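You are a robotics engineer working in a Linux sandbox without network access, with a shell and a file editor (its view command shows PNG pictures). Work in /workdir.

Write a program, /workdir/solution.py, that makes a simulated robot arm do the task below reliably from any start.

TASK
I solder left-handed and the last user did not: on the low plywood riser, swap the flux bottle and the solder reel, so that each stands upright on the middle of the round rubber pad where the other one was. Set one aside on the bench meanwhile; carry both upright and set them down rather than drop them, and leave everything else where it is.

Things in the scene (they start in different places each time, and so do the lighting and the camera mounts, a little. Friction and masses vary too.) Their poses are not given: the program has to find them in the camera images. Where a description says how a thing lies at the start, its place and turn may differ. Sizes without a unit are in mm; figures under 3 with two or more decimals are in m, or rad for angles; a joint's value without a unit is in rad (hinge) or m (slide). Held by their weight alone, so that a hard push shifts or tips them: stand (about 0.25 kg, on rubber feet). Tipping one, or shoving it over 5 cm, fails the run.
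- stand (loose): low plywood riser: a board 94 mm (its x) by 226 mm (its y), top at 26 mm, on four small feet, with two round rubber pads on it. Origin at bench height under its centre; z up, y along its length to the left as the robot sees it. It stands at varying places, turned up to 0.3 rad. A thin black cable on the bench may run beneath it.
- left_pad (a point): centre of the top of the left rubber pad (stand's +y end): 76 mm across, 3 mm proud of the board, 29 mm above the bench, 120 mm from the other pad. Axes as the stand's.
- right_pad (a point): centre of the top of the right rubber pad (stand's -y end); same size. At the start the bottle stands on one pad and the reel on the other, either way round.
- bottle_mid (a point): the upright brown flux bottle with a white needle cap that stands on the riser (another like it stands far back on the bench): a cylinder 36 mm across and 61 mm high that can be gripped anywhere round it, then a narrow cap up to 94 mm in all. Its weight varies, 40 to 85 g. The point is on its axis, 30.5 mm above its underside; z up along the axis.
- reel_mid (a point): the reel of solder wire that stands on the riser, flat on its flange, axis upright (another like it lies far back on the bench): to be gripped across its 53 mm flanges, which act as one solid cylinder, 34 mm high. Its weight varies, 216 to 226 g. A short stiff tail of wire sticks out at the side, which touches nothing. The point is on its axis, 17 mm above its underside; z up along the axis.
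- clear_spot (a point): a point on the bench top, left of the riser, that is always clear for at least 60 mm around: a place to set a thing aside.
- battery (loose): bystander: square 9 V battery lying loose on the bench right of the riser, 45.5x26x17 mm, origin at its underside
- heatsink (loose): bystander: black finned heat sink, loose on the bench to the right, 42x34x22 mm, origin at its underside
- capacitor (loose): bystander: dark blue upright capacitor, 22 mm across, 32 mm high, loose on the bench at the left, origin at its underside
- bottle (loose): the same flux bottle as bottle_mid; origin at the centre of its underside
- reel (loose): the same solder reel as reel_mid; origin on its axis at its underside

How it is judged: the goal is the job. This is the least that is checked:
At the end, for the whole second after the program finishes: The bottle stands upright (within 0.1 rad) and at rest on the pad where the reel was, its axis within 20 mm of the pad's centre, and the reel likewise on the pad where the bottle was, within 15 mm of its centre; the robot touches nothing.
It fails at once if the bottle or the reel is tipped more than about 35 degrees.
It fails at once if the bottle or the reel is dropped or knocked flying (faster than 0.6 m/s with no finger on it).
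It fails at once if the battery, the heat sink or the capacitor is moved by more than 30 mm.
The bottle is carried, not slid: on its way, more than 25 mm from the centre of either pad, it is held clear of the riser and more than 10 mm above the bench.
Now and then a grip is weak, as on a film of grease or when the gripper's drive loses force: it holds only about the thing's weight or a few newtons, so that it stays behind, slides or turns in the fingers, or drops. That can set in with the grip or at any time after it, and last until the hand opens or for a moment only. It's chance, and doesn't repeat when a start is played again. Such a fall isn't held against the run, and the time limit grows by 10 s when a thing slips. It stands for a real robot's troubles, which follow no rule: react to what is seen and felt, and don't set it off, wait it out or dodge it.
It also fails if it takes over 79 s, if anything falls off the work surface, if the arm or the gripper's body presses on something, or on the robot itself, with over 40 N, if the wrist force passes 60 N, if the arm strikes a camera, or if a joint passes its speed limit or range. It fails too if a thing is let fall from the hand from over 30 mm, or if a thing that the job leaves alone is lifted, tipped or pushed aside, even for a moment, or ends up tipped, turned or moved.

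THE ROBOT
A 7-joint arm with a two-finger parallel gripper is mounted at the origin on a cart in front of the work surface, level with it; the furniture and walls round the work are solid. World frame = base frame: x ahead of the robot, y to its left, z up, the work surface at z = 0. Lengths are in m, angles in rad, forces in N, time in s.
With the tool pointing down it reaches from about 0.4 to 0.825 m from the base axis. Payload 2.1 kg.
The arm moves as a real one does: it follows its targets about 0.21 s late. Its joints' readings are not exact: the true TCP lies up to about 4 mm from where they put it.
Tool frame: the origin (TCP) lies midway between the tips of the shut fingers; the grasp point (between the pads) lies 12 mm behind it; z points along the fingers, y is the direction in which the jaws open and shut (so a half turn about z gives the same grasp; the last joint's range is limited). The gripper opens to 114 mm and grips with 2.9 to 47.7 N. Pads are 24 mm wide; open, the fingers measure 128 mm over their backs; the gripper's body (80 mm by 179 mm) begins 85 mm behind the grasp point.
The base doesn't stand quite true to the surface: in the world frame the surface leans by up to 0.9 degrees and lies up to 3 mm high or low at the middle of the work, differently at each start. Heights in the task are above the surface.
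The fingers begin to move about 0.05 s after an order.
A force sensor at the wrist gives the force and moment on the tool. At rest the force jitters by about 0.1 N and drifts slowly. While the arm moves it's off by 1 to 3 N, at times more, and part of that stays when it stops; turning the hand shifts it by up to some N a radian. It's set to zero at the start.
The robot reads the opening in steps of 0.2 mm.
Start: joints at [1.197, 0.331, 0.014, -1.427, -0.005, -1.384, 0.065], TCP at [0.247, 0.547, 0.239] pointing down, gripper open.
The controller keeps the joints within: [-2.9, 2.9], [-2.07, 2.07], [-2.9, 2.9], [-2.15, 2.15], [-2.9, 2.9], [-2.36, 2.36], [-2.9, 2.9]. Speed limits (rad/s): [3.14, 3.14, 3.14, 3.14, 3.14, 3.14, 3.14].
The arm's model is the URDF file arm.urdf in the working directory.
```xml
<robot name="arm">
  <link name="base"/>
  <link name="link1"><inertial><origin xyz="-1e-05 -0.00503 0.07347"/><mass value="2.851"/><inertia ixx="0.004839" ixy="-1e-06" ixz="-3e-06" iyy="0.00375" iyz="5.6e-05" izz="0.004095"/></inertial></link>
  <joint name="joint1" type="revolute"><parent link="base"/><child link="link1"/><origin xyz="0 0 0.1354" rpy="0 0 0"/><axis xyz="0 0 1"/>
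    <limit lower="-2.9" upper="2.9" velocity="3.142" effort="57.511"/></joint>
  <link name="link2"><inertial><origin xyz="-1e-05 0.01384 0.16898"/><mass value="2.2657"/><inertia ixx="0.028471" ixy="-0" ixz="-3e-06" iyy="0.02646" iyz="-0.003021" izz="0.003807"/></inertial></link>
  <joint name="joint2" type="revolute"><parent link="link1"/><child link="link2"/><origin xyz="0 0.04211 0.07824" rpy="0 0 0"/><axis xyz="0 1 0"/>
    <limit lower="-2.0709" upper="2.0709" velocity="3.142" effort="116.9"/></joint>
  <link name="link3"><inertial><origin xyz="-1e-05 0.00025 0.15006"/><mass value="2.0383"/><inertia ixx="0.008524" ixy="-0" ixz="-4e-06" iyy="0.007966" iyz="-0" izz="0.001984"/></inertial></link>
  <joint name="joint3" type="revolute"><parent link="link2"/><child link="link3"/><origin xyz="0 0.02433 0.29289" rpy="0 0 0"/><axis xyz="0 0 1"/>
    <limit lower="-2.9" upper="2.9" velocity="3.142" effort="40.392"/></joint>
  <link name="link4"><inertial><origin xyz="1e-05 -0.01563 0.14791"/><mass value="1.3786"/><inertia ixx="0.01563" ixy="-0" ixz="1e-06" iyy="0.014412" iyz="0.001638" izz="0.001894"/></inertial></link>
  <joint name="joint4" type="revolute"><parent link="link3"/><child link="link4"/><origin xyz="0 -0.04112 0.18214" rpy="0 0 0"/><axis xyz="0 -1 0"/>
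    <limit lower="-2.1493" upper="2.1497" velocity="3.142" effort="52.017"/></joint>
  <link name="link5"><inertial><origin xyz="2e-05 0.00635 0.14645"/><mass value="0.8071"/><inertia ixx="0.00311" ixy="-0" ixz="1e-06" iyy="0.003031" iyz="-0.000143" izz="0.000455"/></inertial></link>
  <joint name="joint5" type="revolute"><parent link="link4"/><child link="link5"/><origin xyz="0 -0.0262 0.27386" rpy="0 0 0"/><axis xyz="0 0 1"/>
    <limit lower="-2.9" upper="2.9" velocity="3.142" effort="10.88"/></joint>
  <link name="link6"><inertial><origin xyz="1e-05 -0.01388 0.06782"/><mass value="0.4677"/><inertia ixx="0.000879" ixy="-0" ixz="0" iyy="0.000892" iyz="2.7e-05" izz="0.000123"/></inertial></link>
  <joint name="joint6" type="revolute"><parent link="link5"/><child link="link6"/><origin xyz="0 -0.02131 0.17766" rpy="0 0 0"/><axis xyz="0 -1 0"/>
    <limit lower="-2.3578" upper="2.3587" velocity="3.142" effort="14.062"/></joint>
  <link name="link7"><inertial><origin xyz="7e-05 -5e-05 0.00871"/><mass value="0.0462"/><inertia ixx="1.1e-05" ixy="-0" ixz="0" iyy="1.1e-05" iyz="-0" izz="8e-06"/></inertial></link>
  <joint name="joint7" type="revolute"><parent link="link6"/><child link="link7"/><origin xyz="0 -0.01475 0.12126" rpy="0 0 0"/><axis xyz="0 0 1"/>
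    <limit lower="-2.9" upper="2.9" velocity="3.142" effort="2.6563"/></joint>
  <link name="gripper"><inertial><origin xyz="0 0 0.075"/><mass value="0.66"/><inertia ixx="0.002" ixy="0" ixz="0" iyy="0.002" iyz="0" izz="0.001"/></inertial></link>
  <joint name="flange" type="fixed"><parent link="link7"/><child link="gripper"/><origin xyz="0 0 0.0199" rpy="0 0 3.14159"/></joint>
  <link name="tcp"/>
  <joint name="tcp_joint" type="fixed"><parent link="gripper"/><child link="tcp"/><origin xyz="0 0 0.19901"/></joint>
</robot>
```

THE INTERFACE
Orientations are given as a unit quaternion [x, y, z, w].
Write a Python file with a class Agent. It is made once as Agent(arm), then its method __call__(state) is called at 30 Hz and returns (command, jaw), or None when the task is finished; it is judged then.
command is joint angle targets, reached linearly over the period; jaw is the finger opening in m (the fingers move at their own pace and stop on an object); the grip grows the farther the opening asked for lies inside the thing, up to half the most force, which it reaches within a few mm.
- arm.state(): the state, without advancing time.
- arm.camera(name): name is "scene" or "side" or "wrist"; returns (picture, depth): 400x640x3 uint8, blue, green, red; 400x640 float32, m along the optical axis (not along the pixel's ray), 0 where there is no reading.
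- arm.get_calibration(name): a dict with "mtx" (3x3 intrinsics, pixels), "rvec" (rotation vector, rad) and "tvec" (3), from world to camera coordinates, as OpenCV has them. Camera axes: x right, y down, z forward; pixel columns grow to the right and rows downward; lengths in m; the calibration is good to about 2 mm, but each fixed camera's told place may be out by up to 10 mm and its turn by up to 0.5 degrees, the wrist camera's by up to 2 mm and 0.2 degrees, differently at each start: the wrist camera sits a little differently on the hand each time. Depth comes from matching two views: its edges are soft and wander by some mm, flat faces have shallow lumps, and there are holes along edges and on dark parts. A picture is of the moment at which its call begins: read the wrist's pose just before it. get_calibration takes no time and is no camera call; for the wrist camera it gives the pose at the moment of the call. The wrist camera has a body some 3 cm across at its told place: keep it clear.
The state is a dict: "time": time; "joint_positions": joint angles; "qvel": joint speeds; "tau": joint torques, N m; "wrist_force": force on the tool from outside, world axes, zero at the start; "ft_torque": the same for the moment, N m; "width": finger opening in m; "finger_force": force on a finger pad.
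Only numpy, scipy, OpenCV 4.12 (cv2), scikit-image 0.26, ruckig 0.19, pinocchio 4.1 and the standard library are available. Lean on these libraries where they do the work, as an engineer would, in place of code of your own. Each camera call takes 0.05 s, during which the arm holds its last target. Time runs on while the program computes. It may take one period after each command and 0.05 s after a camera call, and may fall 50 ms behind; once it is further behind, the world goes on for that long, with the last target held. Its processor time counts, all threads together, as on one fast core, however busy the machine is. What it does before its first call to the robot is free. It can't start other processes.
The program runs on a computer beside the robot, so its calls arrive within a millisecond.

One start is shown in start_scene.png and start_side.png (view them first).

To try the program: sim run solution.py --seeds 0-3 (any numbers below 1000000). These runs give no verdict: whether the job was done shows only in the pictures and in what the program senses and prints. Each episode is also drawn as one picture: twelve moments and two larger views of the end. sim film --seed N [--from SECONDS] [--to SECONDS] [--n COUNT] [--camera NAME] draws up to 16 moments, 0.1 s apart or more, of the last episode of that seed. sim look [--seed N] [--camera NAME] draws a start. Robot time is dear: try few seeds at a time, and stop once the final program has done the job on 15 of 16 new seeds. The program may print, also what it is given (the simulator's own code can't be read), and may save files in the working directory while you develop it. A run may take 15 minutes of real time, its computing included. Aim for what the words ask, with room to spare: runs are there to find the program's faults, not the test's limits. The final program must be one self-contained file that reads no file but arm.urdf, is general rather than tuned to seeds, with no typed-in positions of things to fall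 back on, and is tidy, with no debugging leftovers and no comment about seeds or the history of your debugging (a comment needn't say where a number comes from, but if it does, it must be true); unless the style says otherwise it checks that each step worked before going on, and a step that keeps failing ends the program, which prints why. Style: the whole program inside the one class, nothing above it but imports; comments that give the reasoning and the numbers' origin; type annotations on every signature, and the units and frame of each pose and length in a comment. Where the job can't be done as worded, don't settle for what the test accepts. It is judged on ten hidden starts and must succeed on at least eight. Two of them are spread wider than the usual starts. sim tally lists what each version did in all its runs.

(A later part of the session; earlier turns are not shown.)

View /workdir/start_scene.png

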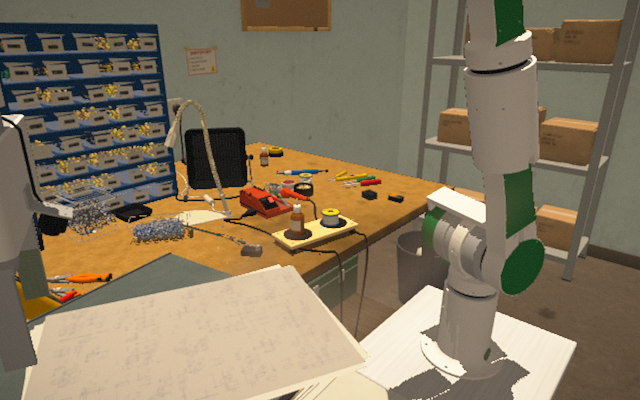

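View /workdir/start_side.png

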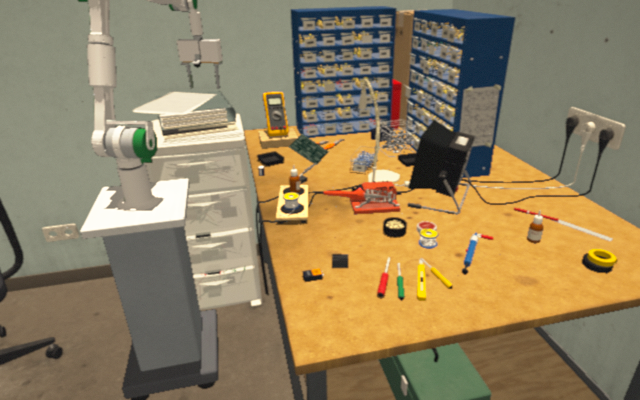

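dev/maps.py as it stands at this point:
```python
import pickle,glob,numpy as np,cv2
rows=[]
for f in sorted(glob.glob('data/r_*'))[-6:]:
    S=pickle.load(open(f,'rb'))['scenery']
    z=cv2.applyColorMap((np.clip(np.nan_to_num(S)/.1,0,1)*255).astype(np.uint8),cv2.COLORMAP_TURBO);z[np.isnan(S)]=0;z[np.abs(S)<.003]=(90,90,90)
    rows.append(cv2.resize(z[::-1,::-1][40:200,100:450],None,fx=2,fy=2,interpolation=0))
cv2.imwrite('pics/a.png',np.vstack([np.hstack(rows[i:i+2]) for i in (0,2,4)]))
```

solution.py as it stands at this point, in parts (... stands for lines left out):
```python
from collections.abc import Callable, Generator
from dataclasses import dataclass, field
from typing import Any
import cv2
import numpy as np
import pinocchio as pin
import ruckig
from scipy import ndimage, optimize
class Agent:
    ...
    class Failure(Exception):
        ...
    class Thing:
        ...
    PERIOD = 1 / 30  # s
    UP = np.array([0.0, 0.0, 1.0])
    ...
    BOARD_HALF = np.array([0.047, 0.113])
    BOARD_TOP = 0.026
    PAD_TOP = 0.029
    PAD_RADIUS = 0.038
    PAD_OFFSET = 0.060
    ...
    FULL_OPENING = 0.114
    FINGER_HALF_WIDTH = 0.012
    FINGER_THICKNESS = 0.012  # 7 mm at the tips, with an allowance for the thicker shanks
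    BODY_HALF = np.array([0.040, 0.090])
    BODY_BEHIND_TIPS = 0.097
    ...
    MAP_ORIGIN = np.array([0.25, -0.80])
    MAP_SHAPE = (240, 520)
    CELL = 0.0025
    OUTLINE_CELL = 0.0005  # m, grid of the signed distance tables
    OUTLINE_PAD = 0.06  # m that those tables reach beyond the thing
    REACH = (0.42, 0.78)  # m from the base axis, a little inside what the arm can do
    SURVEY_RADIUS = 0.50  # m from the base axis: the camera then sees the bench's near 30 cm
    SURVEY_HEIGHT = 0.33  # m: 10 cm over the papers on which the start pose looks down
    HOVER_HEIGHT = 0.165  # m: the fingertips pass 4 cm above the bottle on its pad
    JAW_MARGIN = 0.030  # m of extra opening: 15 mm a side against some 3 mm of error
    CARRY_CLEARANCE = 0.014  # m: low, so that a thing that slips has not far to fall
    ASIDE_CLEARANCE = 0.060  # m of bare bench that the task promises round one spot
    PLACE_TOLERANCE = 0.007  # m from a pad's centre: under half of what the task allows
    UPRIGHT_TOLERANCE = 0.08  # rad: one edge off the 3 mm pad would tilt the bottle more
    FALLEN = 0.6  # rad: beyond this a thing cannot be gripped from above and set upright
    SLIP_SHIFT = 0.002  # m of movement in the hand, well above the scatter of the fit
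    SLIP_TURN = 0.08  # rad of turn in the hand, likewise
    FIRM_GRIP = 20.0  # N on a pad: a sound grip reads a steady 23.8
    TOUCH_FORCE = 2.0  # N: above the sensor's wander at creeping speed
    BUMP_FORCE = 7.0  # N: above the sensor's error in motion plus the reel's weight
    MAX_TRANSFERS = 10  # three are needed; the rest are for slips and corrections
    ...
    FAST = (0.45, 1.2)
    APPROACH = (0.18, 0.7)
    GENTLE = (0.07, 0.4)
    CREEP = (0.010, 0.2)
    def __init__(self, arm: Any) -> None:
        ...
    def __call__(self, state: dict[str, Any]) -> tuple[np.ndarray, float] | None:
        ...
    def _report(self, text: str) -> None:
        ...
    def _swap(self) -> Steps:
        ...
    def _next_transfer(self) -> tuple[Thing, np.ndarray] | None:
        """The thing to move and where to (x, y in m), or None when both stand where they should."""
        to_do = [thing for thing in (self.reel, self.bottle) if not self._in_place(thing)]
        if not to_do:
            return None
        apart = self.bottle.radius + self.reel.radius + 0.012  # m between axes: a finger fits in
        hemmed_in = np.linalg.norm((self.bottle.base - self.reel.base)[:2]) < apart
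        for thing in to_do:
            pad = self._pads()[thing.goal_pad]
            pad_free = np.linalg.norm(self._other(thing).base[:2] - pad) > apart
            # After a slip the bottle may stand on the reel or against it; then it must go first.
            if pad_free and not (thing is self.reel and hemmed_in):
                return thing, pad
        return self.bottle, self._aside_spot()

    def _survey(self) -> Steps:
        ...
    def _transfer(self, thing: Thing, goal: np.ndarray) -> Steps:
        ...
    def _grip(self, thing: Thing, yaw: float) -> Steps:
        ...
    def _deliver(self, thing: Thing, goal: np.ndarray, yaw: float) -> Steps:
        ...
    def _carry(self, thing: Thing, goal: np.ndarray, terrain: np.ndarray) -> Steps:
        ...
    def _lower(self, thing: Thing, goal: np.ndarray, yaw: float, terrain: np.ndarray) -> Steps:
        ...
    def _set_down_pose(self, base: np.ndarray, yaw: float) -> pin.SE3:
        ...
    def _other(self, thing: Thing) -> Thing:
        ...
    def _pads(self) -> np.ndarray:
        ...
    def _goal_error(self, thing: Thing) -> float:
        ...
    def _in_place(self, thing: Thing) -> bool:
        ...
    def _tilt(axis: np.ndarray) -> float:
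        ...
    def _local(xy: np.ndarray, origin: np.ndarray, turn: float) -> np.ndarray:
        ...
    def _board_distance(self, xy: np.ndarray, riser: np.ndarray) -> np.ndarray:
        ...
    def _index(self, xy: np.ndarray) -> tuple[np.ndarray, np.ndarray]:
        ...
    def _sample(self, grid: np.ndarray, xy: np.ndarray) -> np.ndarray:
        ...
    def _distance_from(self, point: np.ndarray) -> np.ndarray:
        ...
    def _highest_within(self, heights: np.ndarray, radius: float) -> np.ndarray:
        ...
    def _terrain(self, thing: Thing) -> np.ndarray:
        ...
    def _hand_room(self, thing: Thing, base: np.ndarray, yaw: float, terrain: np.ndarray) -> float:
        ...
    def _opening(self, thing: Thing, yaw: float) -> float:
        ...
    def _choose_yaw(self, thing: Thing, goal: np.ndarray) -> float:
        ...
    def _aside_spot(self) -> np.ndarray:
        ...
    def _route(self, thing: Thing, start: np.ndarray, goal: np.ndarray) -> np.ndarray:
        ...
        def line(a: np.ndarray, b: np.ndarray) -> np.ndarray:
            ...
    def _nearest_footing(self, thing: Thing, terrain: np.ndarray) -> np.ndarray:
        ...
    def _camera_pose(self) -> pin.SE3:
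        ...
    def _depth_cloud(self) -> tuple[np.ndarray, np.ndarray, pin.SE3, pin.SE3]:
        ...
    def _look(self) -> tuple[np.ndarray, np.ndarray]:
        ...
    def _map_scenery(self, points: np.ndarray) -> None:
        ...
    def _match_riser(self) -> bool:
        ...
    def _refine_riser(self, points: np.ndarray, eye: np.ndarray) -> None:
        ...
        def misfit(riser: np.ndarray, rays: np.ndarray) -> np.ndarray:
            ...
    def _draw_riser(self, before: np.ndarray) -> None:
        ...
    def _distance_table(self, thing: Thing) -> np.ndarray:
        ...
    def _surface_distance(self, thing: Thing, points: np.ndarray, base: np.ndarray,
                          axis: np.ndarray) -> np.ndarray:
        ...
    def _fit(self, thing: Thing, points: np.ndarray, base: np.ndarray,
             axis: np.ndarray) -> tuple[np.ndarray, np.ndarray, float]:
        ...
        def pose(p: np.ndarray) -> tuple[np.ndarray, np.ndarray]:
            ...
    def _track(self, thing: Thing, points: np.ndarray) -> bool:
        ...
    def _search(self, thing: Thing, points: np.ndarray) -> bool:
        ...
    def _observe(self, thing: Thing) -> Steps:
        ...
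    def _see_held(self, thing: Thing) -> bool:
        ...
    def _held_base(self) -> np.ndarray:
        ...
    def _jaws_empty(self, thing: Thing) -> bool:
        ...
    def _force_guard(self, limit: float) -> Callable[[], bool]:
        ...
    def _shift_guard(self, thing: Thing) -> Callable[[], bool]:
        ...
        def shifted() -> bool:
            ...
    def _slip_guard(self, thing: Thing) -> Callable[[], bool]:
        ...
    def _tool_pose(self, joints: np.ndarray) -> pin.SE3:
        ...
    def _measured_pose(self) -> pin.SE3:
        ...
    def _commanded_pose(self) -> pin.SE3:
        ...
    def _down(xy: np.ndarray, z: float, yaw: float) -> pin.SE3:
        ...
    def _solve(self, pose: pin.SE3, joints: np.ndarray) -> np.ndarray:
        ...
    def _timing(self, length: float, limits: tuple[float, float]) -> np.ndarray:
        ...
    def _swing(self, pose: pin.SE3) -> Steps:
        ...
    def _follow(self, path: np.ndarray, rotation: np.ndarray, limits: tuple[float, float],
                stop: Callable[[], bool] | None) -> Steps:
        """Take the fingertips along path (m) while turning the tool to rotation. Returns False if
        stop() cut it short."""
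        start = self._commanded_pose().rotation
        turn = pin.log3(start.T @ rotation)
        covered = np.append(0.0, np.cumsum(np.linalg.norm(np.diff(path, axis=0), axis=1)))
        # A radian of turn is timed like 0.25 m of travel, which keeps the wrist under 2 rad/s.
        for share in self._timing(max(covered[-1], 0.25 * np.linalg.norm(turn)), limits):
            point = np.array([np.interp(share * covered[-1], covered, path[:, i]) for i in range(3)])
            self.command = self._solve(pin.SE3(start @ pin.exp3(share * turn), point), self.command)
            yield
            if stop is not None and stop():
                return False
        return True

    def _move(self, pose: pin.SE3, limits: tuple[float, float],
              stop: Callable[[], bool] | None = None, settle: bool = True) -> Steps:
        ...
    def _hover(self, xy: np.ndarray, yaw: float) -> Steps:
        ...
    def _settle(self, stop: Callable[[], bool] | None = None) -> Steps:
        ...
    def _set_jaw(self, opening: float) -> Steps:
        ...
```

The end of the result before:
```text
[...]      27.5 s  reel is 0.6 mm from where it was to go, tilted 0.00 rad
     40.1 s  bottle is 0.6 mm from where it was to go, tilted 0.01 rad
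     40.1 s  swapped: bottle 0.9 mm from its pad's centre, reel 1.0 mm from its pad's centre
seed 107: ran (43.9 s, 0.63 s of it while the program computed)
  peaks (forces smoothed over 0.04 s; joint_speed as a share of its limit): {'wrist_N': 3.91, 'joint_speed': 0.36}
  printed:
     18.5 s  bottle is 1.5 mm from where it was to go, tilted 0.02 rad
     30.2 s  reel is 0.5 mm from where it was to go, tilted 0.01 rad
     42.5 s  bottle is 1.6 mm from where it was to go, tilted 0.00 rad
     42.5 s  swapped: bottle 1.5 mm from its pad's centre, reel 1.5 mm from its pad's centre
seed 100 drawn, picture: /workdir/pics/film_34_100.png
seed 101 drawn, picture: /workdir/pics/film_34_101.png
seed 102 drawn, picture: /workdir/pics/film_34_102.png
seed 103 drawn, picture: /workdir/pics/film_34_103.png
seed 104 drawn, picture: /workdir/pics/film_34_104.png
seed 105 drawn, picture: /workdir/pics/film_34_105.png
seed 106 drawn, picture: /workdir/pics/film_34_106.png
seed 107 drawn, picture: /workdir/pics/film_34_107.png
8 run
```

```bash
cd /workdir; sim film --seed 101 --from 12 --to 34 --n 16 --camera wrist; sim film --seed 104 --from 20.5 --to 24.5 --n 12 --camera wrist;  sim film --seed 103 --from 8.8 --to 12 --n 12 --camera wrist
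```

```text
picture: /workdir/pics/part_1_101.png
picture: /workdir/pics/part_2_104.png
picture: /workdir/pics/part_3_103.png
```

View /workdir/pics/part_1_101.png

View /workdir/pics/part_2_104.png

View /workdir/pics/part_3_103.png

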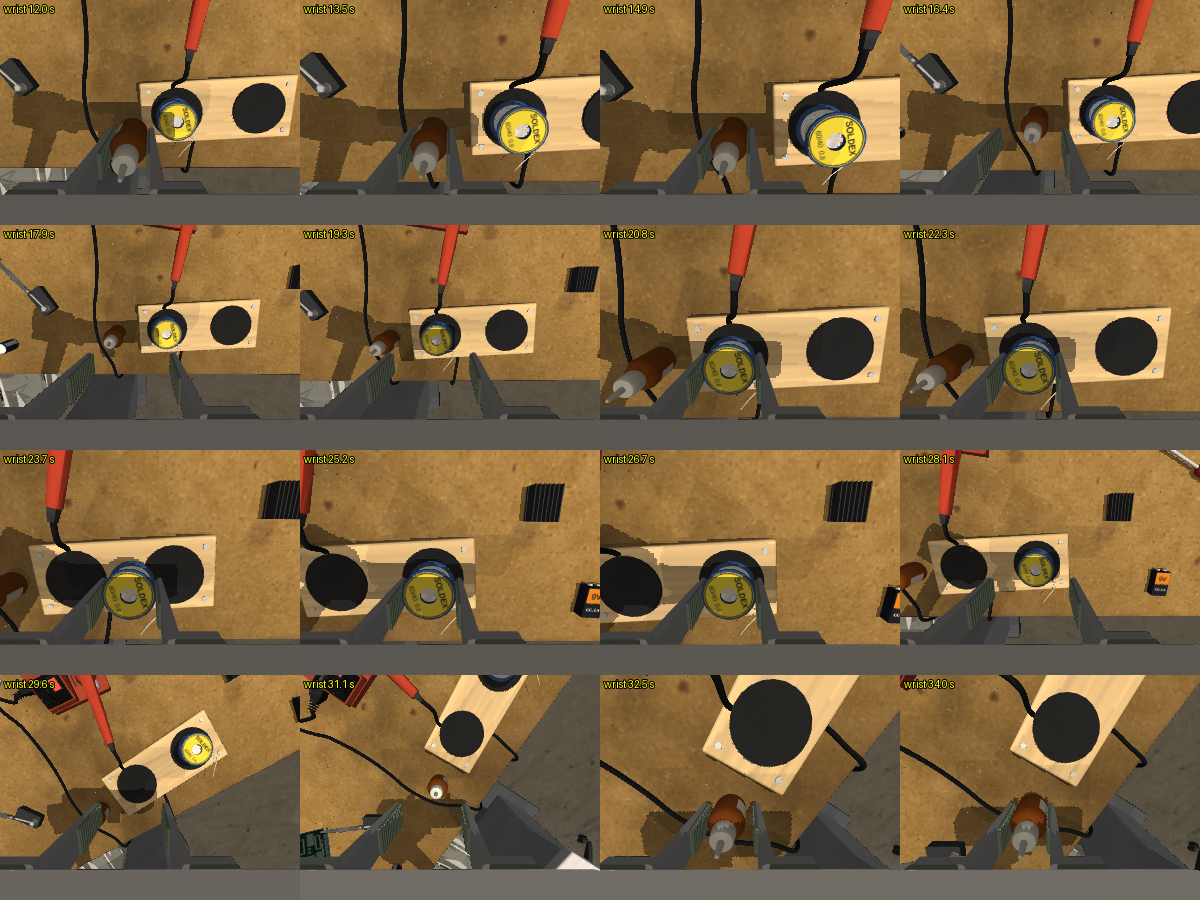

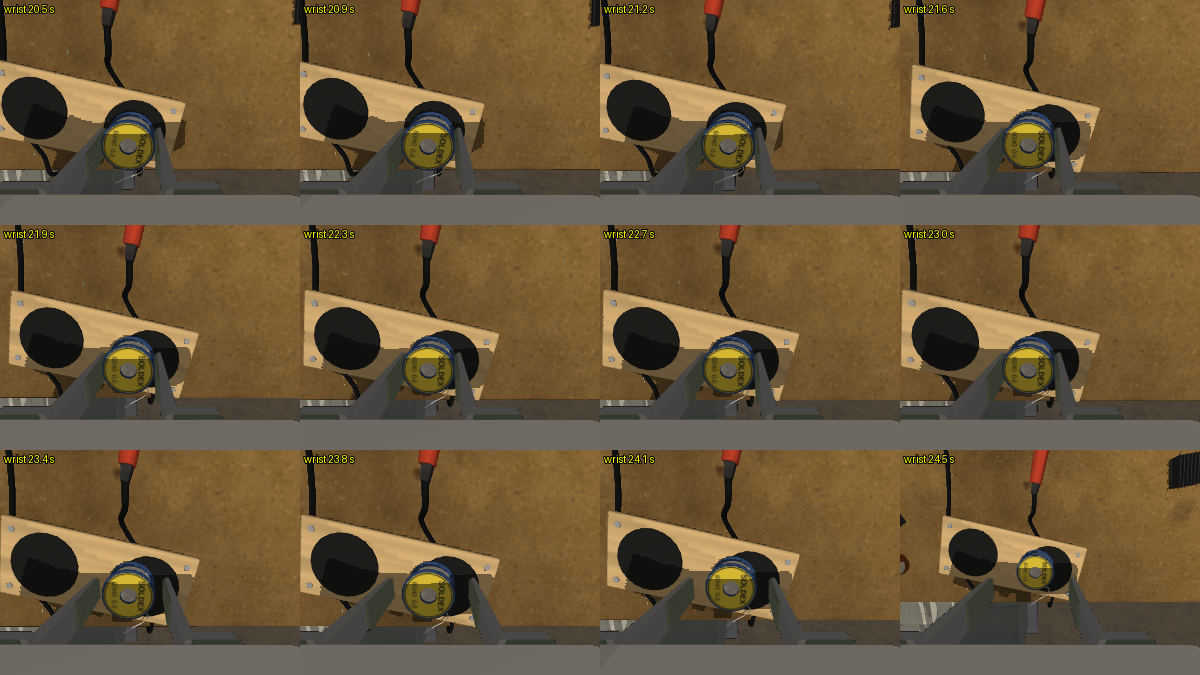

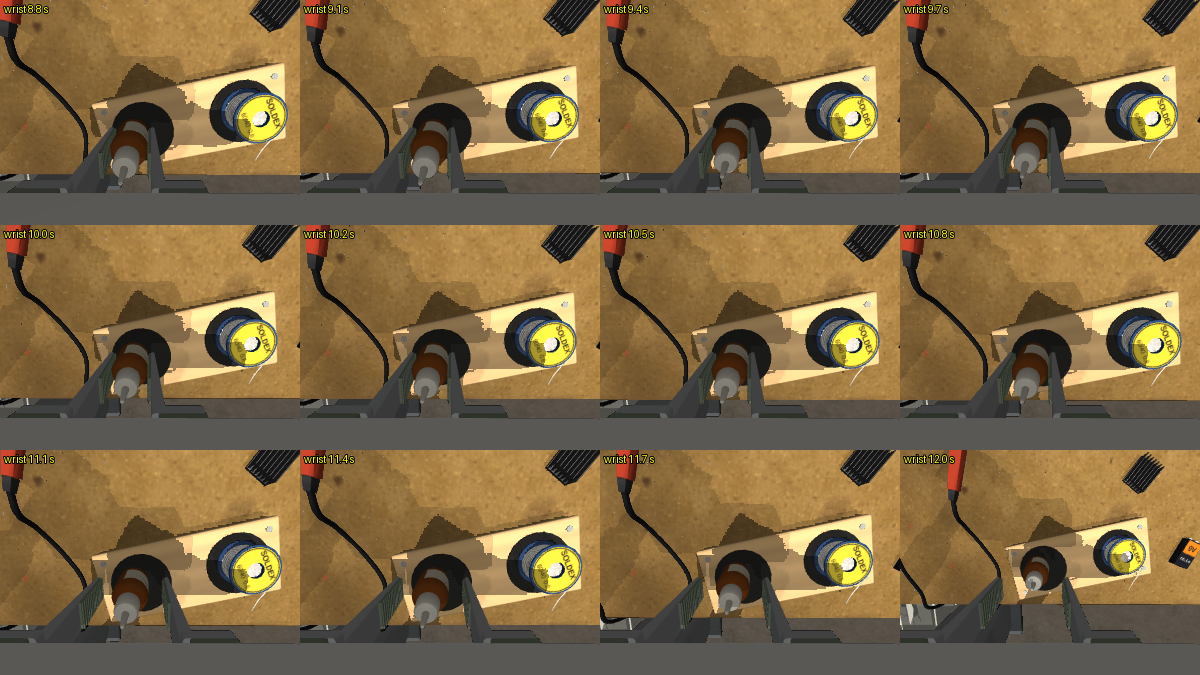

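```bash
cd /workdir; python - <<'E'
s=open('solution.py').read()
def rep(a,b):
    global s
    assert s.count(a)==1,a
    s=s.replace(a,b)
def between(a,b,new):
    global s
    i=s.index(a);j=s.index(b,i);s=s[:i]+new+s[j:]
rep("timed like 0.25 m of travel, which keeps the wrist under 2 rad/s.","timed like 0.4 m of travel, which keeps turning to about 1.1 rad/s.")
rep("0.25 * np.linalg.norm(turn)","0.4 * np.linalg.norm(turn)")
between("        apart = self.bottle.radius","        return self.bottle, self._aside_spot()",'''        apart = self.bottle.radius + self.reel.radius + 0.025  # m between axes: an open finger fits in
        for thing in to_do:
            pad = self._pads()[thing.goal_pad]
            # The bottle needs only its pad free. The reel needs its whole way free, wherever a slip
            # may have left the bottle.
            needed = self._route(thing, thing.base[:2], pad) if thing is self.reel else pad[None]
            if np.linalg.norm(needed - self._other(thing).base[:2], axis=1).min() > apart:
                return thing, pad
''')
open('solution.py','w').write(s)
E
sed -n '/def _next_transfer/,/def _survey/p' solution.py; sed -n '/def _search/,$p' solution.py; sim run solution.py --seeds 200-207
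```

```text
    def _next_transfer(self) -> tuple[Thing, np.ndarray] | None:
        """The thing to move and where to (x, y in m), or None when both stand where they should."""
        to_do = [thing for thing in (self.reel, self.bottle) if not self._in_place(thing)]
        if not to_do:
            return None
        apart = self.bottle.radius + self.reel.radius + 0.025  # m between axes: an open finger fits in
        for thing in to_do:
            pad = self._pads()[thing.goal_pad]
            # The bottle needs only its pad free. The reel needs its whole way free, wherever a slip
            # may have left the bottle.
            needed = self._route(thing, thing.base[:2], pad) if thing is self.reel else pad[None]
            if np.linalg.norm(needed - self._other(thing).base[:2], axis=1).min() > apart:
                return thing, pad
        return self.bottle, self._aside_spot()

    def _survey(self) -> Steps:
    def _search(self, thing: Thing, points: np.ndarray) -> bool:
        """Update the thing's pose if it is among the points (m) that the map does not explain."""
        other = self._other(thing)
        # Small unseen patches are the shadows of low things; wide ones may hide anything.
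        hidden = ndimage.binary_opening(np.isnan(self.scenery), iterations=4)
        explained = self._highest_within(np.where(hidden, 1.0, self.scenery), 0.004) + 0.008
        points = points[points[:, 2] > self._sample(explained, points[:, :2])]
        points = points[self._surface_distance(other, points, other.base, other.axis) > 0.005]
        occupied = np.zeros(self.MAP_SHAPE, bool)
        occupied[self._index(points[:, :2])] = True
        labels = self._sample(ndimage.label(ndimage.binary_dilation(occupied))[0], points[:, :2])
        blobs = [points[labels == label] for label in np.flatnonzero(np.bincount(labels) > 150)]
        for blob in sorted(blobs, key=lambda b: np.linalg.norm(b.mean(axis=0) - thing.base))[:3]:
            # However it lies, the thing shows a breadth of at least its radius every way.
            if np.sqrt(12 * np.linalg.eigvalsh(np.cov(blob[:, :2].T))[0]) < thing.radius:
                continue
            top = np.percentile(blob[:, 2], 99)
            peak = np.median(blob[blob[:, 2] > top - 0.006, :2], axis=0)
            # The bottle's needle is too thin to count for much: its top is that of its cap.
            guesses = [(np.append(peak, top - min(thing.height, 0.080)), self.UP)]
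            middle = np.append(blob[:, :2].mean(axis=0), top - thing.radius)
            for turn in np.linspace(0, 2 * np.pi, 8, endpoint=False):
                axis = np.array([np.cos(turn), np.sin(turn), 0.0])
                guesses.append((middle - 0.4 * thing.height * axis, axis))
            fits = [self._fit(thing, blob, *guesses[0])]
            if fits[0][2] < 0.85:
                fits += [self._fit(thing, blob, *guess) for guess in guesses[1:]]
            base, axis, share = max(fits, key=lambda fit: fit[2])
            if share > 0.7:
                thing.base, thing.axis = base, axis
                return True
        return False

    def _observe(self, thing: Thing) -> Steps:
        """Find a thing from where the hand is or, failing that, from higher up. The other thing
        and the riser are brought up to date too if they are in good view."""
        other = self._other(thing)
        for _ in range(2):
            points, eye = self._look()
            if np.linalg.norm(self.riser[:2] - eye[:2]) < 0.12:
                before = self.riser
                self._refine_riser(points, eye)
                self._draw_riser(before)
            in_view = np.linalg.norm(other.base[:2] - eye[:2]) < 0.18
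            other.in_last_look = in_view and self._track(other, points)
            thing.in_last_look = self._search(thing, points)
            if thing.in_last_look:
                if in_view and not other.in_last_look:
                    other.in_last_look = self._search(other, points)
                break
            above = self._commanded_pose().translation[:2]
            yield from self._move(self._down(above, self.SURVEY_HEIGHT, 0.0), self.FAST)
        else:
            raise self.Failure(f"cannot find the {thing.name}")
        for seen in self.things:
            if self._tilt(seen.axis) > self.FALLEN:
                raise self.Failure(f"the {seen.name} has fallen over and must be stood up by hand")

    def _see_held(self, thing: Thing) -> bool:
        """Update the thing's pose in the hand. Returns False if it is not between the fingers."""
        if self._jaws_empty(thing):
            return False
        points, trusted, _, _ = self._depth_cloud()
        points = points[::2, ::2][trusted[::2, ::2]]
        # Nothing else can be between the jaws, from their tips to just short of the gripper's body.
        points = points[(np.abs(points[:, 0]) < 0.05) & (np.abs(points[:, 1]) < thing.radius - 0.003)
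                        & (points[:, 2] > -0.080) & (points[:, 2] < 0.002)]
        if len(points) < 60:
            return False
        base, axis = self.held
        # It can only have gone far along the fingers, so try shifts that way for a first guess.
        sparse = points[::max(1, len(points) // 150)]
        base = min((base + [0.0, 0.0, shift] for shift in np.arange(-0.009, 0.05, 0.003)), key=lambda b:
                   np.minimum(np.abs(self._surface_distance(thing, sparse, b, axis)), 0.005).mean())
        base, axis, share = self._fit(thing, points, base, axis)
        if share < 0.6:
            return False
        self.held = (base, axis)
        return True

    def _held_base(self) -> np.ndarray:
        """Centre (m) of the held thing's underside."""
        return self._measured_pose().act(self.held[0])

    # ------------------------------------------------------------------ feeling

    def _jaws_empty(self, thing: Thing) -> bool:
        """Whether the fingers have closed most of the 10 mm by which they squeeze the thing."""
        return self.state["width"] < 2 * thing.radius - 0.007

    def _force_guard(self, limit: float) -> Callable[[], bool]:
        """A test for the wrist force having changed by limit (N) from what it is now."""
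        zero = np.array(self.state["wrist_force"])
        return lambda: bool(np.linalg.norm(self.state["wrist_force"] - zero) > limit)

    def _shift_guard(self, thing: Thing) -> Callable[[], bool]:
        """A test for the held thing having moved in the hand. The bottle weighs less than the force
        sensor errs in motion, so the camera must tell. It looks every 0.15 s."""
        base, axis = self.held
        last_look = self.state["time"]

        def shifted() -> bool:
            nonlocal last_look
            if self.state["time"] - last_look < 0.14:
                return False
            last_look = self.state["time"]
            return bool(not self._see_held(thing) or abs(self.held[0][2] - base[2]) > self.SLIP_SHIFT
                        or np.linalg.norm(self.held[1] - axis) > self.SLIP_TURN)

        return shifted

    def _slip_guard(self, thing: Thing) -> Callable[[], bool]:
        """A test for the grip weakening, or the held thing moving in it or bumping into something."""
        firm = self.FIRM_GRIP if self.state["finger_force"] >= self.FIRM_GRIP else 0.0
        bumped, shifted = self._force_guard(self.BUMP_FORCE), self._shift_guard(thing)
        return lambda: (self.state["finger_force"] < firm or self._jaws_empty(thing) or bumped()
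                        or shifted())

    # ------------------------------------------------------------------ moving

    def _tool_pose(self, joints: np.ndarray) -> pin.SE3:
        """The tool's pose (m, bench frame) at joint angles (rad)."""
        pin.framesForwardKinematics(self.model, self.data, np.asarray(joints, dtype=float))
        return self.bench.actInv(self.data.oMf[self.tcp])

    def _measured_pose(self) -> pin.SE3:
        """Where the tool is by the joint readings (m, bench frame)."""
        return self._tool_pose(self.state["joint_positions"])

    def _commanded_pose(self) -> pin.SE3:
        """Where the tool was last told to go (m, bench frame)."""
        return self._tool_pose(self.command)

    @staticmethod
    def _down(xy: np.ndarray, z: float, yaw: float) -> pin.SE3:
        """Tool pose at xy, z (m) pointing down. At yaw 0 (rad) the camera is on the far side."""
        return pin.SE3(pin.rpy.rpyToMatrix(np.pi, 0.0, float(yaw)), np.append(xy, z))

    def _solve(self, pose: pin.SE3, joints: np.ndarray) -> np.ndarray:
        """Joint angles (rad) for a tool pose, near joints. Joint 3 stays put: the elbow stays up."""
        joints = joints.copy()
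        free = [0, 1, 3, 4, 5, 6]
        for _ in range(60):
            error = pin.log6(self._tool_pose(joints).actInv(pose)).vector
            if np.linalg.norm(error) < 1e-5:
                if (np.abs(joints) < self.model.upperPositionLimit - 0.02).all():
                    return joints
                break
            jacobian = pin.computeFrameJacobian(self.model, self.data, joints, self.tcp, pin.LOCAL)
            step = np.linalg.lstsq(jacobian[:, free], error, rcond=1e-4)[0]
            joints[free] += step * min(1.0, 0.2 / np.abs(step).max())
        raise self.Failure(f"cannot reach {np.round(pose.translation, 3)}")

    def _timing(self, length: float, limits: tuple[float, float]) -> np.ndarray:
        """Share of a path's length covered after each period, from rest to rest within limits."""
        length = max(length, 1e-4)
        request, profile = ruckig.InputParameter(1), ruckig.Trajectory(1)
        request.current_position, request.target_position = [0.0], [length]
        request.max_velocity, request.max_acceleration = [limits[0]], [limits[1]]
        request.max_jerk = [10 * limits[1]]  # full acceleration builds up in 0.1 s
        ruckig.Ruckig(1).calculate(request, profile)
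        times = np.minimum(np.arange(1, profile.duration / self.PERIOD + 1) * self.PERIOD, profile.duration)
        return np.array([profile.at_time(t)[0][0] for t in times]) / length

    def _swing(self, pose: pin.SE3) -> Steps:
        """Go to a tool pose in joint space, which keeps the hand on an arc round the base."""
        start = self.command
        end = self._solve(pose, start)
        for share in self._timing(np.abs(end - start).max(), (1.1, 2.0)):  # rad/s, rad/s^2
            self.command = start + share * (end - start)
            yield
        yield from self._settle()

    def _follow(self, path: np.ndarray, rotation: np.ndarray, limits: tuple[float, float],
                stop: Callable[[], bool] | None) -> Steps:
        """Take the fingertips along path (m) while turning the tool to rotation. Returns False if
        stop() cut it short."""
        start = self._commanded_pose().rotation
        turn = pin.log3(start.T @ rotation)
        covered = np.append(0.0, np.cumsum(np.linalg.norm(np.diff(path, axis=0), axis=1)))
        # A radian of turn is timed like 0.4 m of travel, which keeps turning to about 1.1 rad/s.
        for share in self._timing(max(covered[-1], 0.4 * np.linalg.norm(turn)), limits):
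            point = np.array([np.interp(share * covered[-1], covered, path[:, i]) for i in range(3)])
            self.command = self._solve(pin.SE3(start @ pin.exp3(share * turn), point), self.command)
            yield
            if stop is not None and stop():
                return False
        return True

    def _move(self, pose: pin.SE3, limits: tuple[float, float],
              stop: Callable[[], bool] | None = None, settle: bool = True) -> Steps:
        """Go straight to a tool pose. Returns False if stop() cut it short; the arm then stays
        where it was at that moment rather than press on to the target that it lags behind."""
        path = np.array([self._commanded_pose().translation, pose.translation])
        arrived = yield from self._follow(path, pose.rotation, limits, stop)
        if arrived and settle:
            arrived = yield from self._settle(stop)
        if not arrived:
            self.command = self._solve(self._measured_pose(), self.command)
        return arrived

    def _hover(self, xy: np.ndarray, yaw: float) -> Steps:
        """Rise clear of everything, then go to above xy (m) with the hand turned by yaw (rad)."""
        pose = self._commanded_pose()
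        route = np.linspace(pose.translation[:2], xy, 30)
        tops = [*(t.base[2] + t.height for t in self.things),
                self._sample(self._highest_within(self.scenery, 0.07), route).max()]
        height = max(self.HOVER_HEIGHT, max(tops) + 0.03)
        if pose.translation[2] < height - 0.01:
            above = pin.SE3(pose.rotation, np.append(pose.translation[:2], height))
            yield from self._move(above, self.APPROACH, settle=False)
        yield from self._move(self._down(xy, height, yaw), self.FAST)

    def _settle(self, stop: Callable[[], bool] | None = None) -> Steps:
        """Wait for the lagging arm to come within 1 mm of its target, for 0.8 s at most. Returns
        False if stop() cut it short."""
        deadline = self.state["time"] + 0.8
        while self.state["time"] < deadline and np.linalg.norm(
                self._measured_pose().translation - self._commanded_pose().translation) > 0.001:
            yield
            if stop is not None and stop():
                return False
        return True

    def _set_jaw(self, opening: float) -> Steps:
        """Order an opening (m) and wait until the fingers have stopped."""
        self.jaw = opening
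        widths = []
        while len(widths) < 8 or (np.ptp(widths[-4:]) > 0.0003 and len(widths) < 60):
            yield
            widths.append(self.state["width"])
seed 200: ran (44.26 s, 0.69 s of it while the program computed)
  peaks (forces smoothed over 0.04 s; joint_speed as a share of its limit): {'wrist_N': 2.55, 'joint_speed': 0.36}
  printed:
     16.0 s  bottle is 1.3 mm from where it was to go, tilted 0.00 rad
     29.3 s  reel is 1.3 mm from where it was to go, tilted 0.00 rad
     42.8 s  bottle is 2.7 mm from where it was to go, tilted 0.04 rad
     42.8 s  swapped: bottle 2.6 mm from its pad's centre, reel 1.2 mm from its pad's centre
seed 201: ran (44.01 s, 0.74 s of it while the program computed)
  peaks (forces smoothed over 0.04 s; joint_speed as a share of its limit): {'wrist_N': 2.46, 'joint_speed': 0.36}
  printed:
     17.3 s  bottle is 2.0 mm from where it was to go, tilted 0.00 rad
     29.1 s  reel is 1.7 mm from where it was to go, tilted 0.00 rad
     42.6 s  bottle is 1.8 mm from where it was to go, tilted 0.00 rad
     42.6 s  swapped: bottle 2.1 mm from its pad's centre, reel 0.9 mm from its pad's centre
seed 202: ran (42.69 s, 0.66 s of it while the program computed)
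  peaks (forces smoothed over 0.04 s; joint_speed as a share of its limit): {'wrist_N': 4.14, 'joint_speed': 0.36}
  printed:
     17.9 s  bottle is 1.4 mm from where it was to go, tilted 0.01 rad
     29.8 s  reel is 1.1 mm from where it was to go, tilted 0.00 rad
     41.3 s  bottle is 1.5 mm from where it was to go, tilted 0.01 rad
     41.3 s  swapped: bottle 2.1 mm from its pad's centre, reel 2.0 mm from its pad's centre
seed 203: ran (50.04 s, 0.94 s of it while the program computed)
  peaks (forces smoothed over 0.04 s; joint_speed as a share of its limit): {'wrist_N': 3.79, 'joint_speed': 0.36}
  printed:
      9.3 s  the grip on the bottle is failing (17.8 N on a pad)
     13.6 s  bottle is 133.8 mm from where it was to go, tilted 0.01 rad
     24.0 s  bottle is 0.3 mm from where it was to go, tilted 0.02 rad
     35.7 s  reel is 0.8 mm from where it was to go, tilted 0.00 rad
     48.6 s  bottle is 0.4 mm from where it was to go, tilted 0.01 rad
     48.6 s  swapped: bottle 0.6 mm from its pad's centre, reel 0.5 mm from its pad's centre
seed 204: ran (41.98 s, 0.62 s of it while the program computed)
  peaks (forces smoothed over 0.04 s; joint_speed as a share of its limit): {'wrist_N': 2.9, 'joint_speed': 0.36}
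  printed:
     15.5 s  bottle is 0.4 mm from where it was to go, tilted 0.01 rad
     27.6 s  reel is 1.1 mm from where it was to go, tilted 0.00 rad
     40.5 s  bottle is 0.6 mm from where it was to go, tilted 0.01 rad
     40.5 s  swapped: bottle 0.9 mm from its pad's centre, reel 1.5 mm from its pad's centre
seed 205: ran (48.28 s, 0.88 s of it while the program computed)
  peaks (forces smoothed over 0.04 s; joint_speed as a share of its limit): {'wrist_N': 2.62, 'joint_speed': 0.36}
  printed:
     16.6 s  bottle is 1.5 mm from where it was to go, tilted 0.01 rad
     20.9 s  the grip on the reel is failing (16.7 N on a pad)
     23.0 s  reel is 114.5 mm from where it was to go, tilted 0.00 rad
     33.3 s  reel is 1.4 mm from where it was to go, tilted 0.00 rad
     46.9 s  bottle is 1.5 mm from where it was to go, tilted 0.02 rad
     46.9 s  swapped: bottle 1.0 mm from its pad's centre, reel 0.9 mm from its pad's centre
seed 206: ran (47.27 s, 0.7 s of it while the program computed)
  peaks (forces smoothed over 0.04 s; joint_speed as a share of its limit): {'wrist_N': 3.28, 'joint_speed': 0.36}
  printed:
     17.6 s  bottle is 1.6 mm from where it was to go, tilted 0.03 rad
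     29.3 s  reel is 1.5 mm from where it was to go, tilted 0.00 rad
     33.2 s  the grip on the bottle is failing (9.2 N on a pad)
     35.4 s  bottle is 146.9 mm from where it was to go, tilted 0.02 rad
     45.9 s  bottle is 1.2 mm from where it was to go, tilted 0.00 rad
     45.9 s  swapped: bottle 1.3 mm from its pad's centre, reel 2.2 mm from its pad's centre
seed 207: ran (41.32 s, 0.53 s of it while the program computed)
  peaks (forces smoothed over 0.04 s; joint_speed as a share of its limit): {'wrist_N': 4.19, 'joint_speed': 0.36}
  printed:
     17.2 s  bottle is 1.1 mm from where it was to go, tilted 0.02 rad
     28.6 s  reel is 1.2 mm from where it was to go, tilted 0.00 rad
     40.0 s  bottle is 0.7 mm from where it was to go, tilted 0.00 rad
     40.0 s  swapped: bottle 0.7 mm from its pad's centre, reel 2.1 mm from its pad's centre
seed 200 drawn, picture: /workdir/pics/film_42_200.png
seed 201 drawn, picture: /workdir/pics/film_42_201.png
seed 202 drawn, picture: /workdir/pics/film_42_202.png
seed 203 drawn, picture: /workdir/pics/film_42_203.png
seed 204 drawn, picture: /workdir/pics/film_42_204.png
seed 205 drawn, picture: /workdir/pics/film_42_205.png
seed 206 drawn, picture: /workdir/pics/film_42_206.png
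seed 207 drawn, picture: /workdir/pics/film_42_207.png
8 run
```

```bash
cd /workdir; sim run solution.py --seeds 208-215
```

```text
seed 208: ran (43.27 s, 0.75 s of it while the program computed)
  peaks (forces smoothed over 0.04 s; joint_speed as a share of its limit): {'wrist_N': 3.2, 'joint_speed': 0.36}
  printed:
     18.1 s  bottle is 1.9 mm from where it was to go, tilted 0.01 rad
     29.9 s  reel is 1.3 mm from where it was to go, tilted 0.00 rad
     41.8 s  bottle is 2.0 mm from where it was to go, tilted 0.01 rad
     41.8 s  swapped: bottle 2.7 mm from its pad's centre, reel 2.2 mm from its pad's centre
seed 209: ran (43.05 s, 0.55 s of it while the program computed)
  peaks (forces smoothed over 0.04 s; joint_speed as a share of its limit): {'wrist_N': 2.42, 'joint_speed': 0.36}
  printed:
     18.0 s  bottle is 1.3 mm from where it was to go, tilted 0.02 rad
     29.9 s  reel is 0.8 mm from where it was to go, tilted 0.00 rad
     41.6 s  bottle is 1.0 mm from where it was to go, tilted 0.00 rad
     41.6 s  swapped: bottle 2.0 mm from its pad's centre, reel 1.9 mm from its pad's centre
seed 210: ran (42.1 s, 0.7 s of it while the program computed)
  peaks (forces smoothed over 0.04 s; joint_speed as a share of its limit): {'wrist_N': 3.52, 'joint_speed': 0.36}
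  printed:
     17.3 s  bottle is 2.0 mm from where it was to go, tilted 0.02 rad
     29.5 s  reel is 0.5 mm from where it was to go, tilted 0.00 rad
     40.7 s  bottle is 0.3 mm from where it was to go, tilted 0.01 rad
     40.7 s  swapped: bottle 0.2 mm from its pad's centre, reel 2.2 mm from its pad's centre
seed 211: ran (44.18 s, 0.64 s of it while the program computed)
  peaks (forces smoothed over 0.04 s; joint_speed as a share of its limit): {'wrist_N': 3.85, 'joint_speed': 0.36}
  printed:
     16.5 s  bottle is 1.1 mm from where it was to go, tilted 0.01 rad
     28.6 s  reel is 1.3 mm from where it was to go, tilted 0.01 rad
     42.8 s  bottle is 1.4 mm from where it was to go, tilted 0.01 rad
     42.8 s  swapped: bottle 1.7 mm from its pad's centre, reel 0.7 mm from its pad's centre
seed 212: ran (51.57 s, 0.62 s of it while the program computed)
  peaks (forces smoothed over 0.04 s; joint_speed as a share of its limit): {'wrist_N': 4.51, 'joint_speed': 0.36}
  printed:
      9.2 s  the grip on the bottle is failing (17.9 N on a pad)
     13.5 s  bottle is 321.5 mm from where it was to go, tilted 0.03 rad
     26.1 s  bottle is 1.2 mm from where it was to go, tilted 0.03 rad
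     38.0 s  reel is 1.0 mm from where it was to go, tilted 0.00 rad
     50.1 s  bottle is 0.3 mm from where it was to go, tilted 0.02 rad
     50.1 s  swapped: bottle 0.5 mm from its pad's centre, reel 2.5 mm from its pad's centre
seed 213: ran (42.93 s, 0.64 s of it while the program computed)
  peaks (forces smoothed over 0.04 s; joint_speed as a share of its limit): {'wrist_N': 4.04, 'joint_speed': 0.36}
  printed:
     15.7 s  bottle is 1.1 mm from where it was to go, tilted 0.01 rad
     27.8 s  reel is 0.3 mm from where it was to go, tilted 0.01 rad
     41.5 s  bottle is 0.7 mm from where it was to go, tilted 0.01 rad
     41.5 s  swapped: bottle 0.6 mm from its pad's centre, reel 0.5 mm from its pad's centre
seed 214: ran (49.82 s, 0.63 s of it while the program computed)
  peaks (forces smoothed over 0.04 s; joint_speed as a share of its limit): {'wrist_N': 3.78, 'joint_speed': 0.36}
  printed:
     19.0 s  bottle is 2.2 mm from where it was to go, tilted 0.02 rad
     31.0 s  reel is 1.6 mm from where it was to go, tilted 0.01 rad
     35.0 s  the grip on the bottle is failing (10.0 N on a pad)
     37.2 s  bottle is 156.3 mm from where it was to go, tilted 0.02 rad
     48.4 s  bottle is 1.3 mm from where it was to go, tilted 0.01 rad
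     48.4 s  swapped: bottle 1.4 mm from its pad's centre, reel 2.4 mm from its pad's centre
seed 215: ran (41.41 s, 0.68 s of it while the program computed)
  peaks (forces smoothed over 0.04 s; joint_speed as a share of its limit): {'wrist_N': 3.13, 'joint_speed': 0.36}
  printed:
     15.9 s  bottle is 1.7 mm from where it was to go, tilted 0.02 rad
     27.4 s  reel is 1.6 mm from where it was to go, tilted 0.00 rad
     40.0 s  bottle is 1.4 mm from where it was to go, tilted 0.01 rad
     40.0 s  swapped: bottle 1.8 mm from its pad's centre, reel 1.2 mm from its pad's centre
seed 208 drawn, picture: /workdir/pics/film_50_208.png
seed 209 drawn, picture: /workdir/pics/film_50_209.png
seed 210 drawn, picture: /workdir/pics/film_50_210.png
seed 211 drawn, picture: /workdir/pics/film_50_211.png
seed 212 drawn, picture: /workdir/pics/film_50_212.png
seed 213 drawn, picture: /workdir/pics/film_50_213.png
seed 214 drawn, picture: /workdir/pics/film_50_214.png
seed 215 drawn, picture: /workdir/pics/film_50_215.png
8 run
```

```bash
cd /workdir; python - <<'E'
import cv2,glob,numpy as np
f=sorted(glob.glob('pics/film_42_2*')+glob.glob('pics/film_50_2*'))
I=[cv2.putText(cv2.resize(cv2.imread(x)[760:1040,50:550],(400,224)),x[-7:-4],(5,20),0,.7,(0,255,0),2) for x in f]
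cv2.imwrite('pics/a.png',np.vstack([np.hstack(I[i:i+4]) for i in range(0,16,4)]))
E
sim tally; grep -n -i "seed\|debug" solution.py; wc -l solution.py
```

View /workdir/pics/a.png

```text
versions 1-2: 12 runs
version 3, dev/dbg.py: 2 runs, on seeds 0-1; peak wrist force 4 N, highest fall 0 mm, largest shift of a thing to be left alone 0 mm
version 4, dev/dbg.py: 4 runs, on seeds 2-5; peak wrist force 5 N, highest fall 0 mm, largest shift of a thing to be left alone 0 mm
version 5, dev/inj_a.py: 1 runs, on seeds 0; peak wrist force 2 N, highest fall 13 mm, largest shift of a thing to be left alone 0 mm
version 6, dev/inj_b.py: 1 runs, on seeds 1; peak wrist force 2 N, highest fall 32 mm, largest shift of a thing to be left alone 0 mm
version 7, dev/inj_c.py: 1 runs, on seeds 2; peak wrist force 4 N, highest fall 0 mm, largest shift of a thing to be left alone 0 mm
version 8, dev/inj_d.py: 1 runs, on seeds 3; peak wrist force 2 N, highest fall 18 mm, largest shift of a thing to be left alone 0 mm
version 9, dev/inj_a.py: 1 runs, on seeds 0; peak wrist force 4 N, highest fall 8 mm, largest shift of a thing to be left alone 0 mm
version 10, dev/inj_c.py: 1 runs, on seeds 2; peak wrist force 5 N, highest fall 0 mm, largest shift of a thing to be left alone 0 mm
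version 11, dev/inj_e.py: 1 runs, on seeds 4; peak wrist force 4 N, highest fall 3 mm, largest shift of a thing to be left alone 0 mm
version 12, dev/inj_f.py: 1 runs, on seeds 3; peak wrist force 3 N, highest fall 1 mm, largest shift of a thing to be left alone 0 mm
version 13, solution.py: 8 runs, on seeds 100-107; peak wrist force 5 N, highest fall 0 mm, largest shift of a thing to be left alone 0 mm
version 14, solution.py as it stands: 16 runs, on seeds 200-215; peak wrist force 4 N, highest fall 0 mm, largest shift of a thing to be left alone 0 mm
856 solution.py
```

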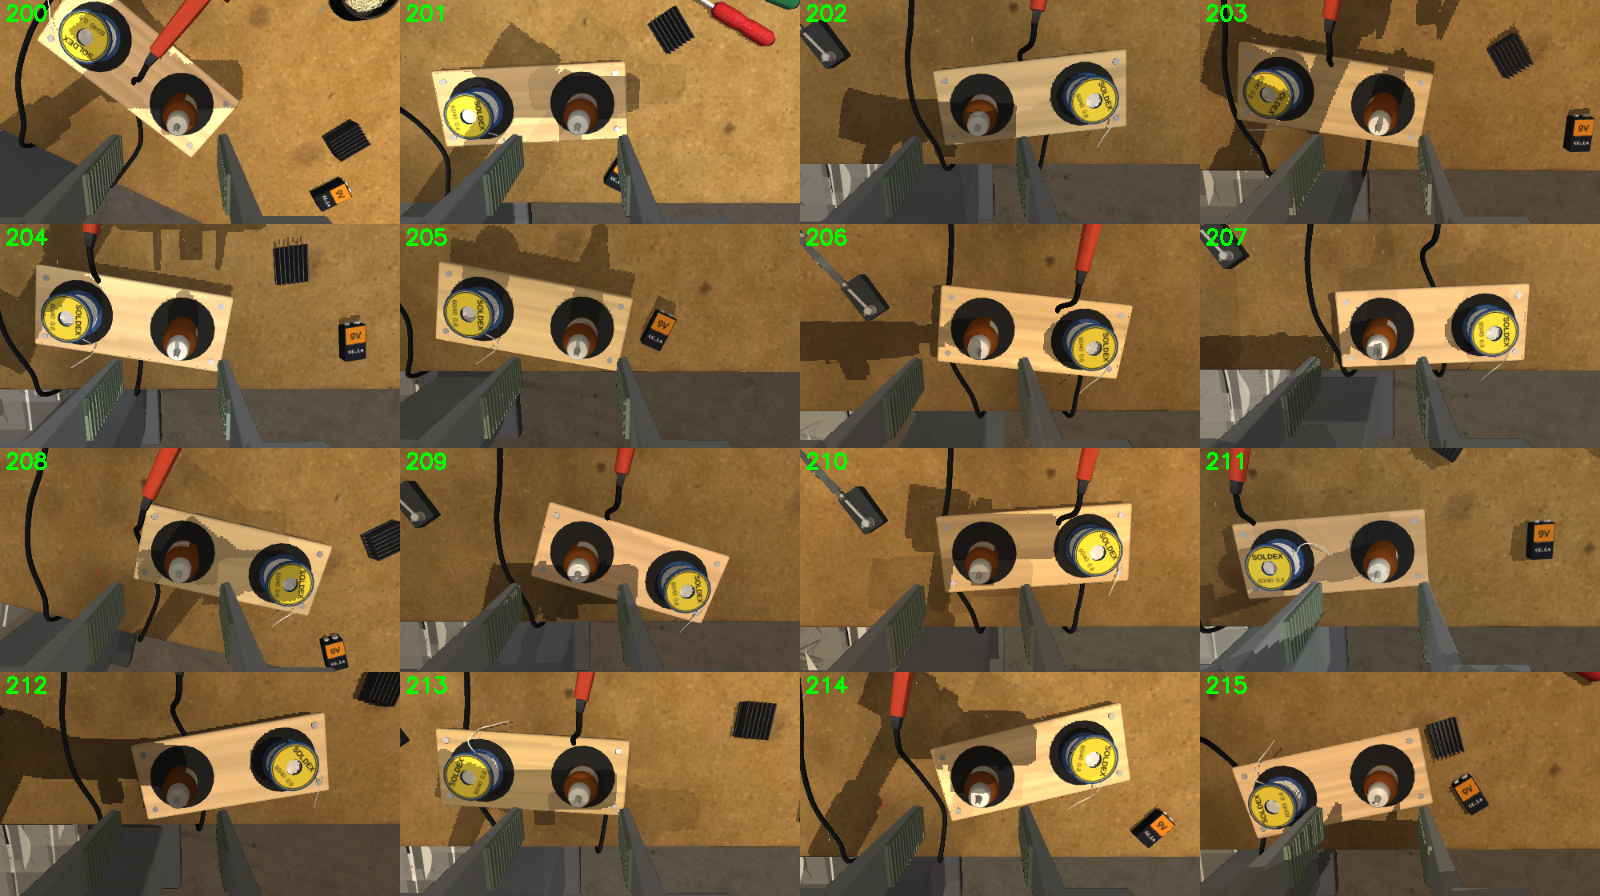

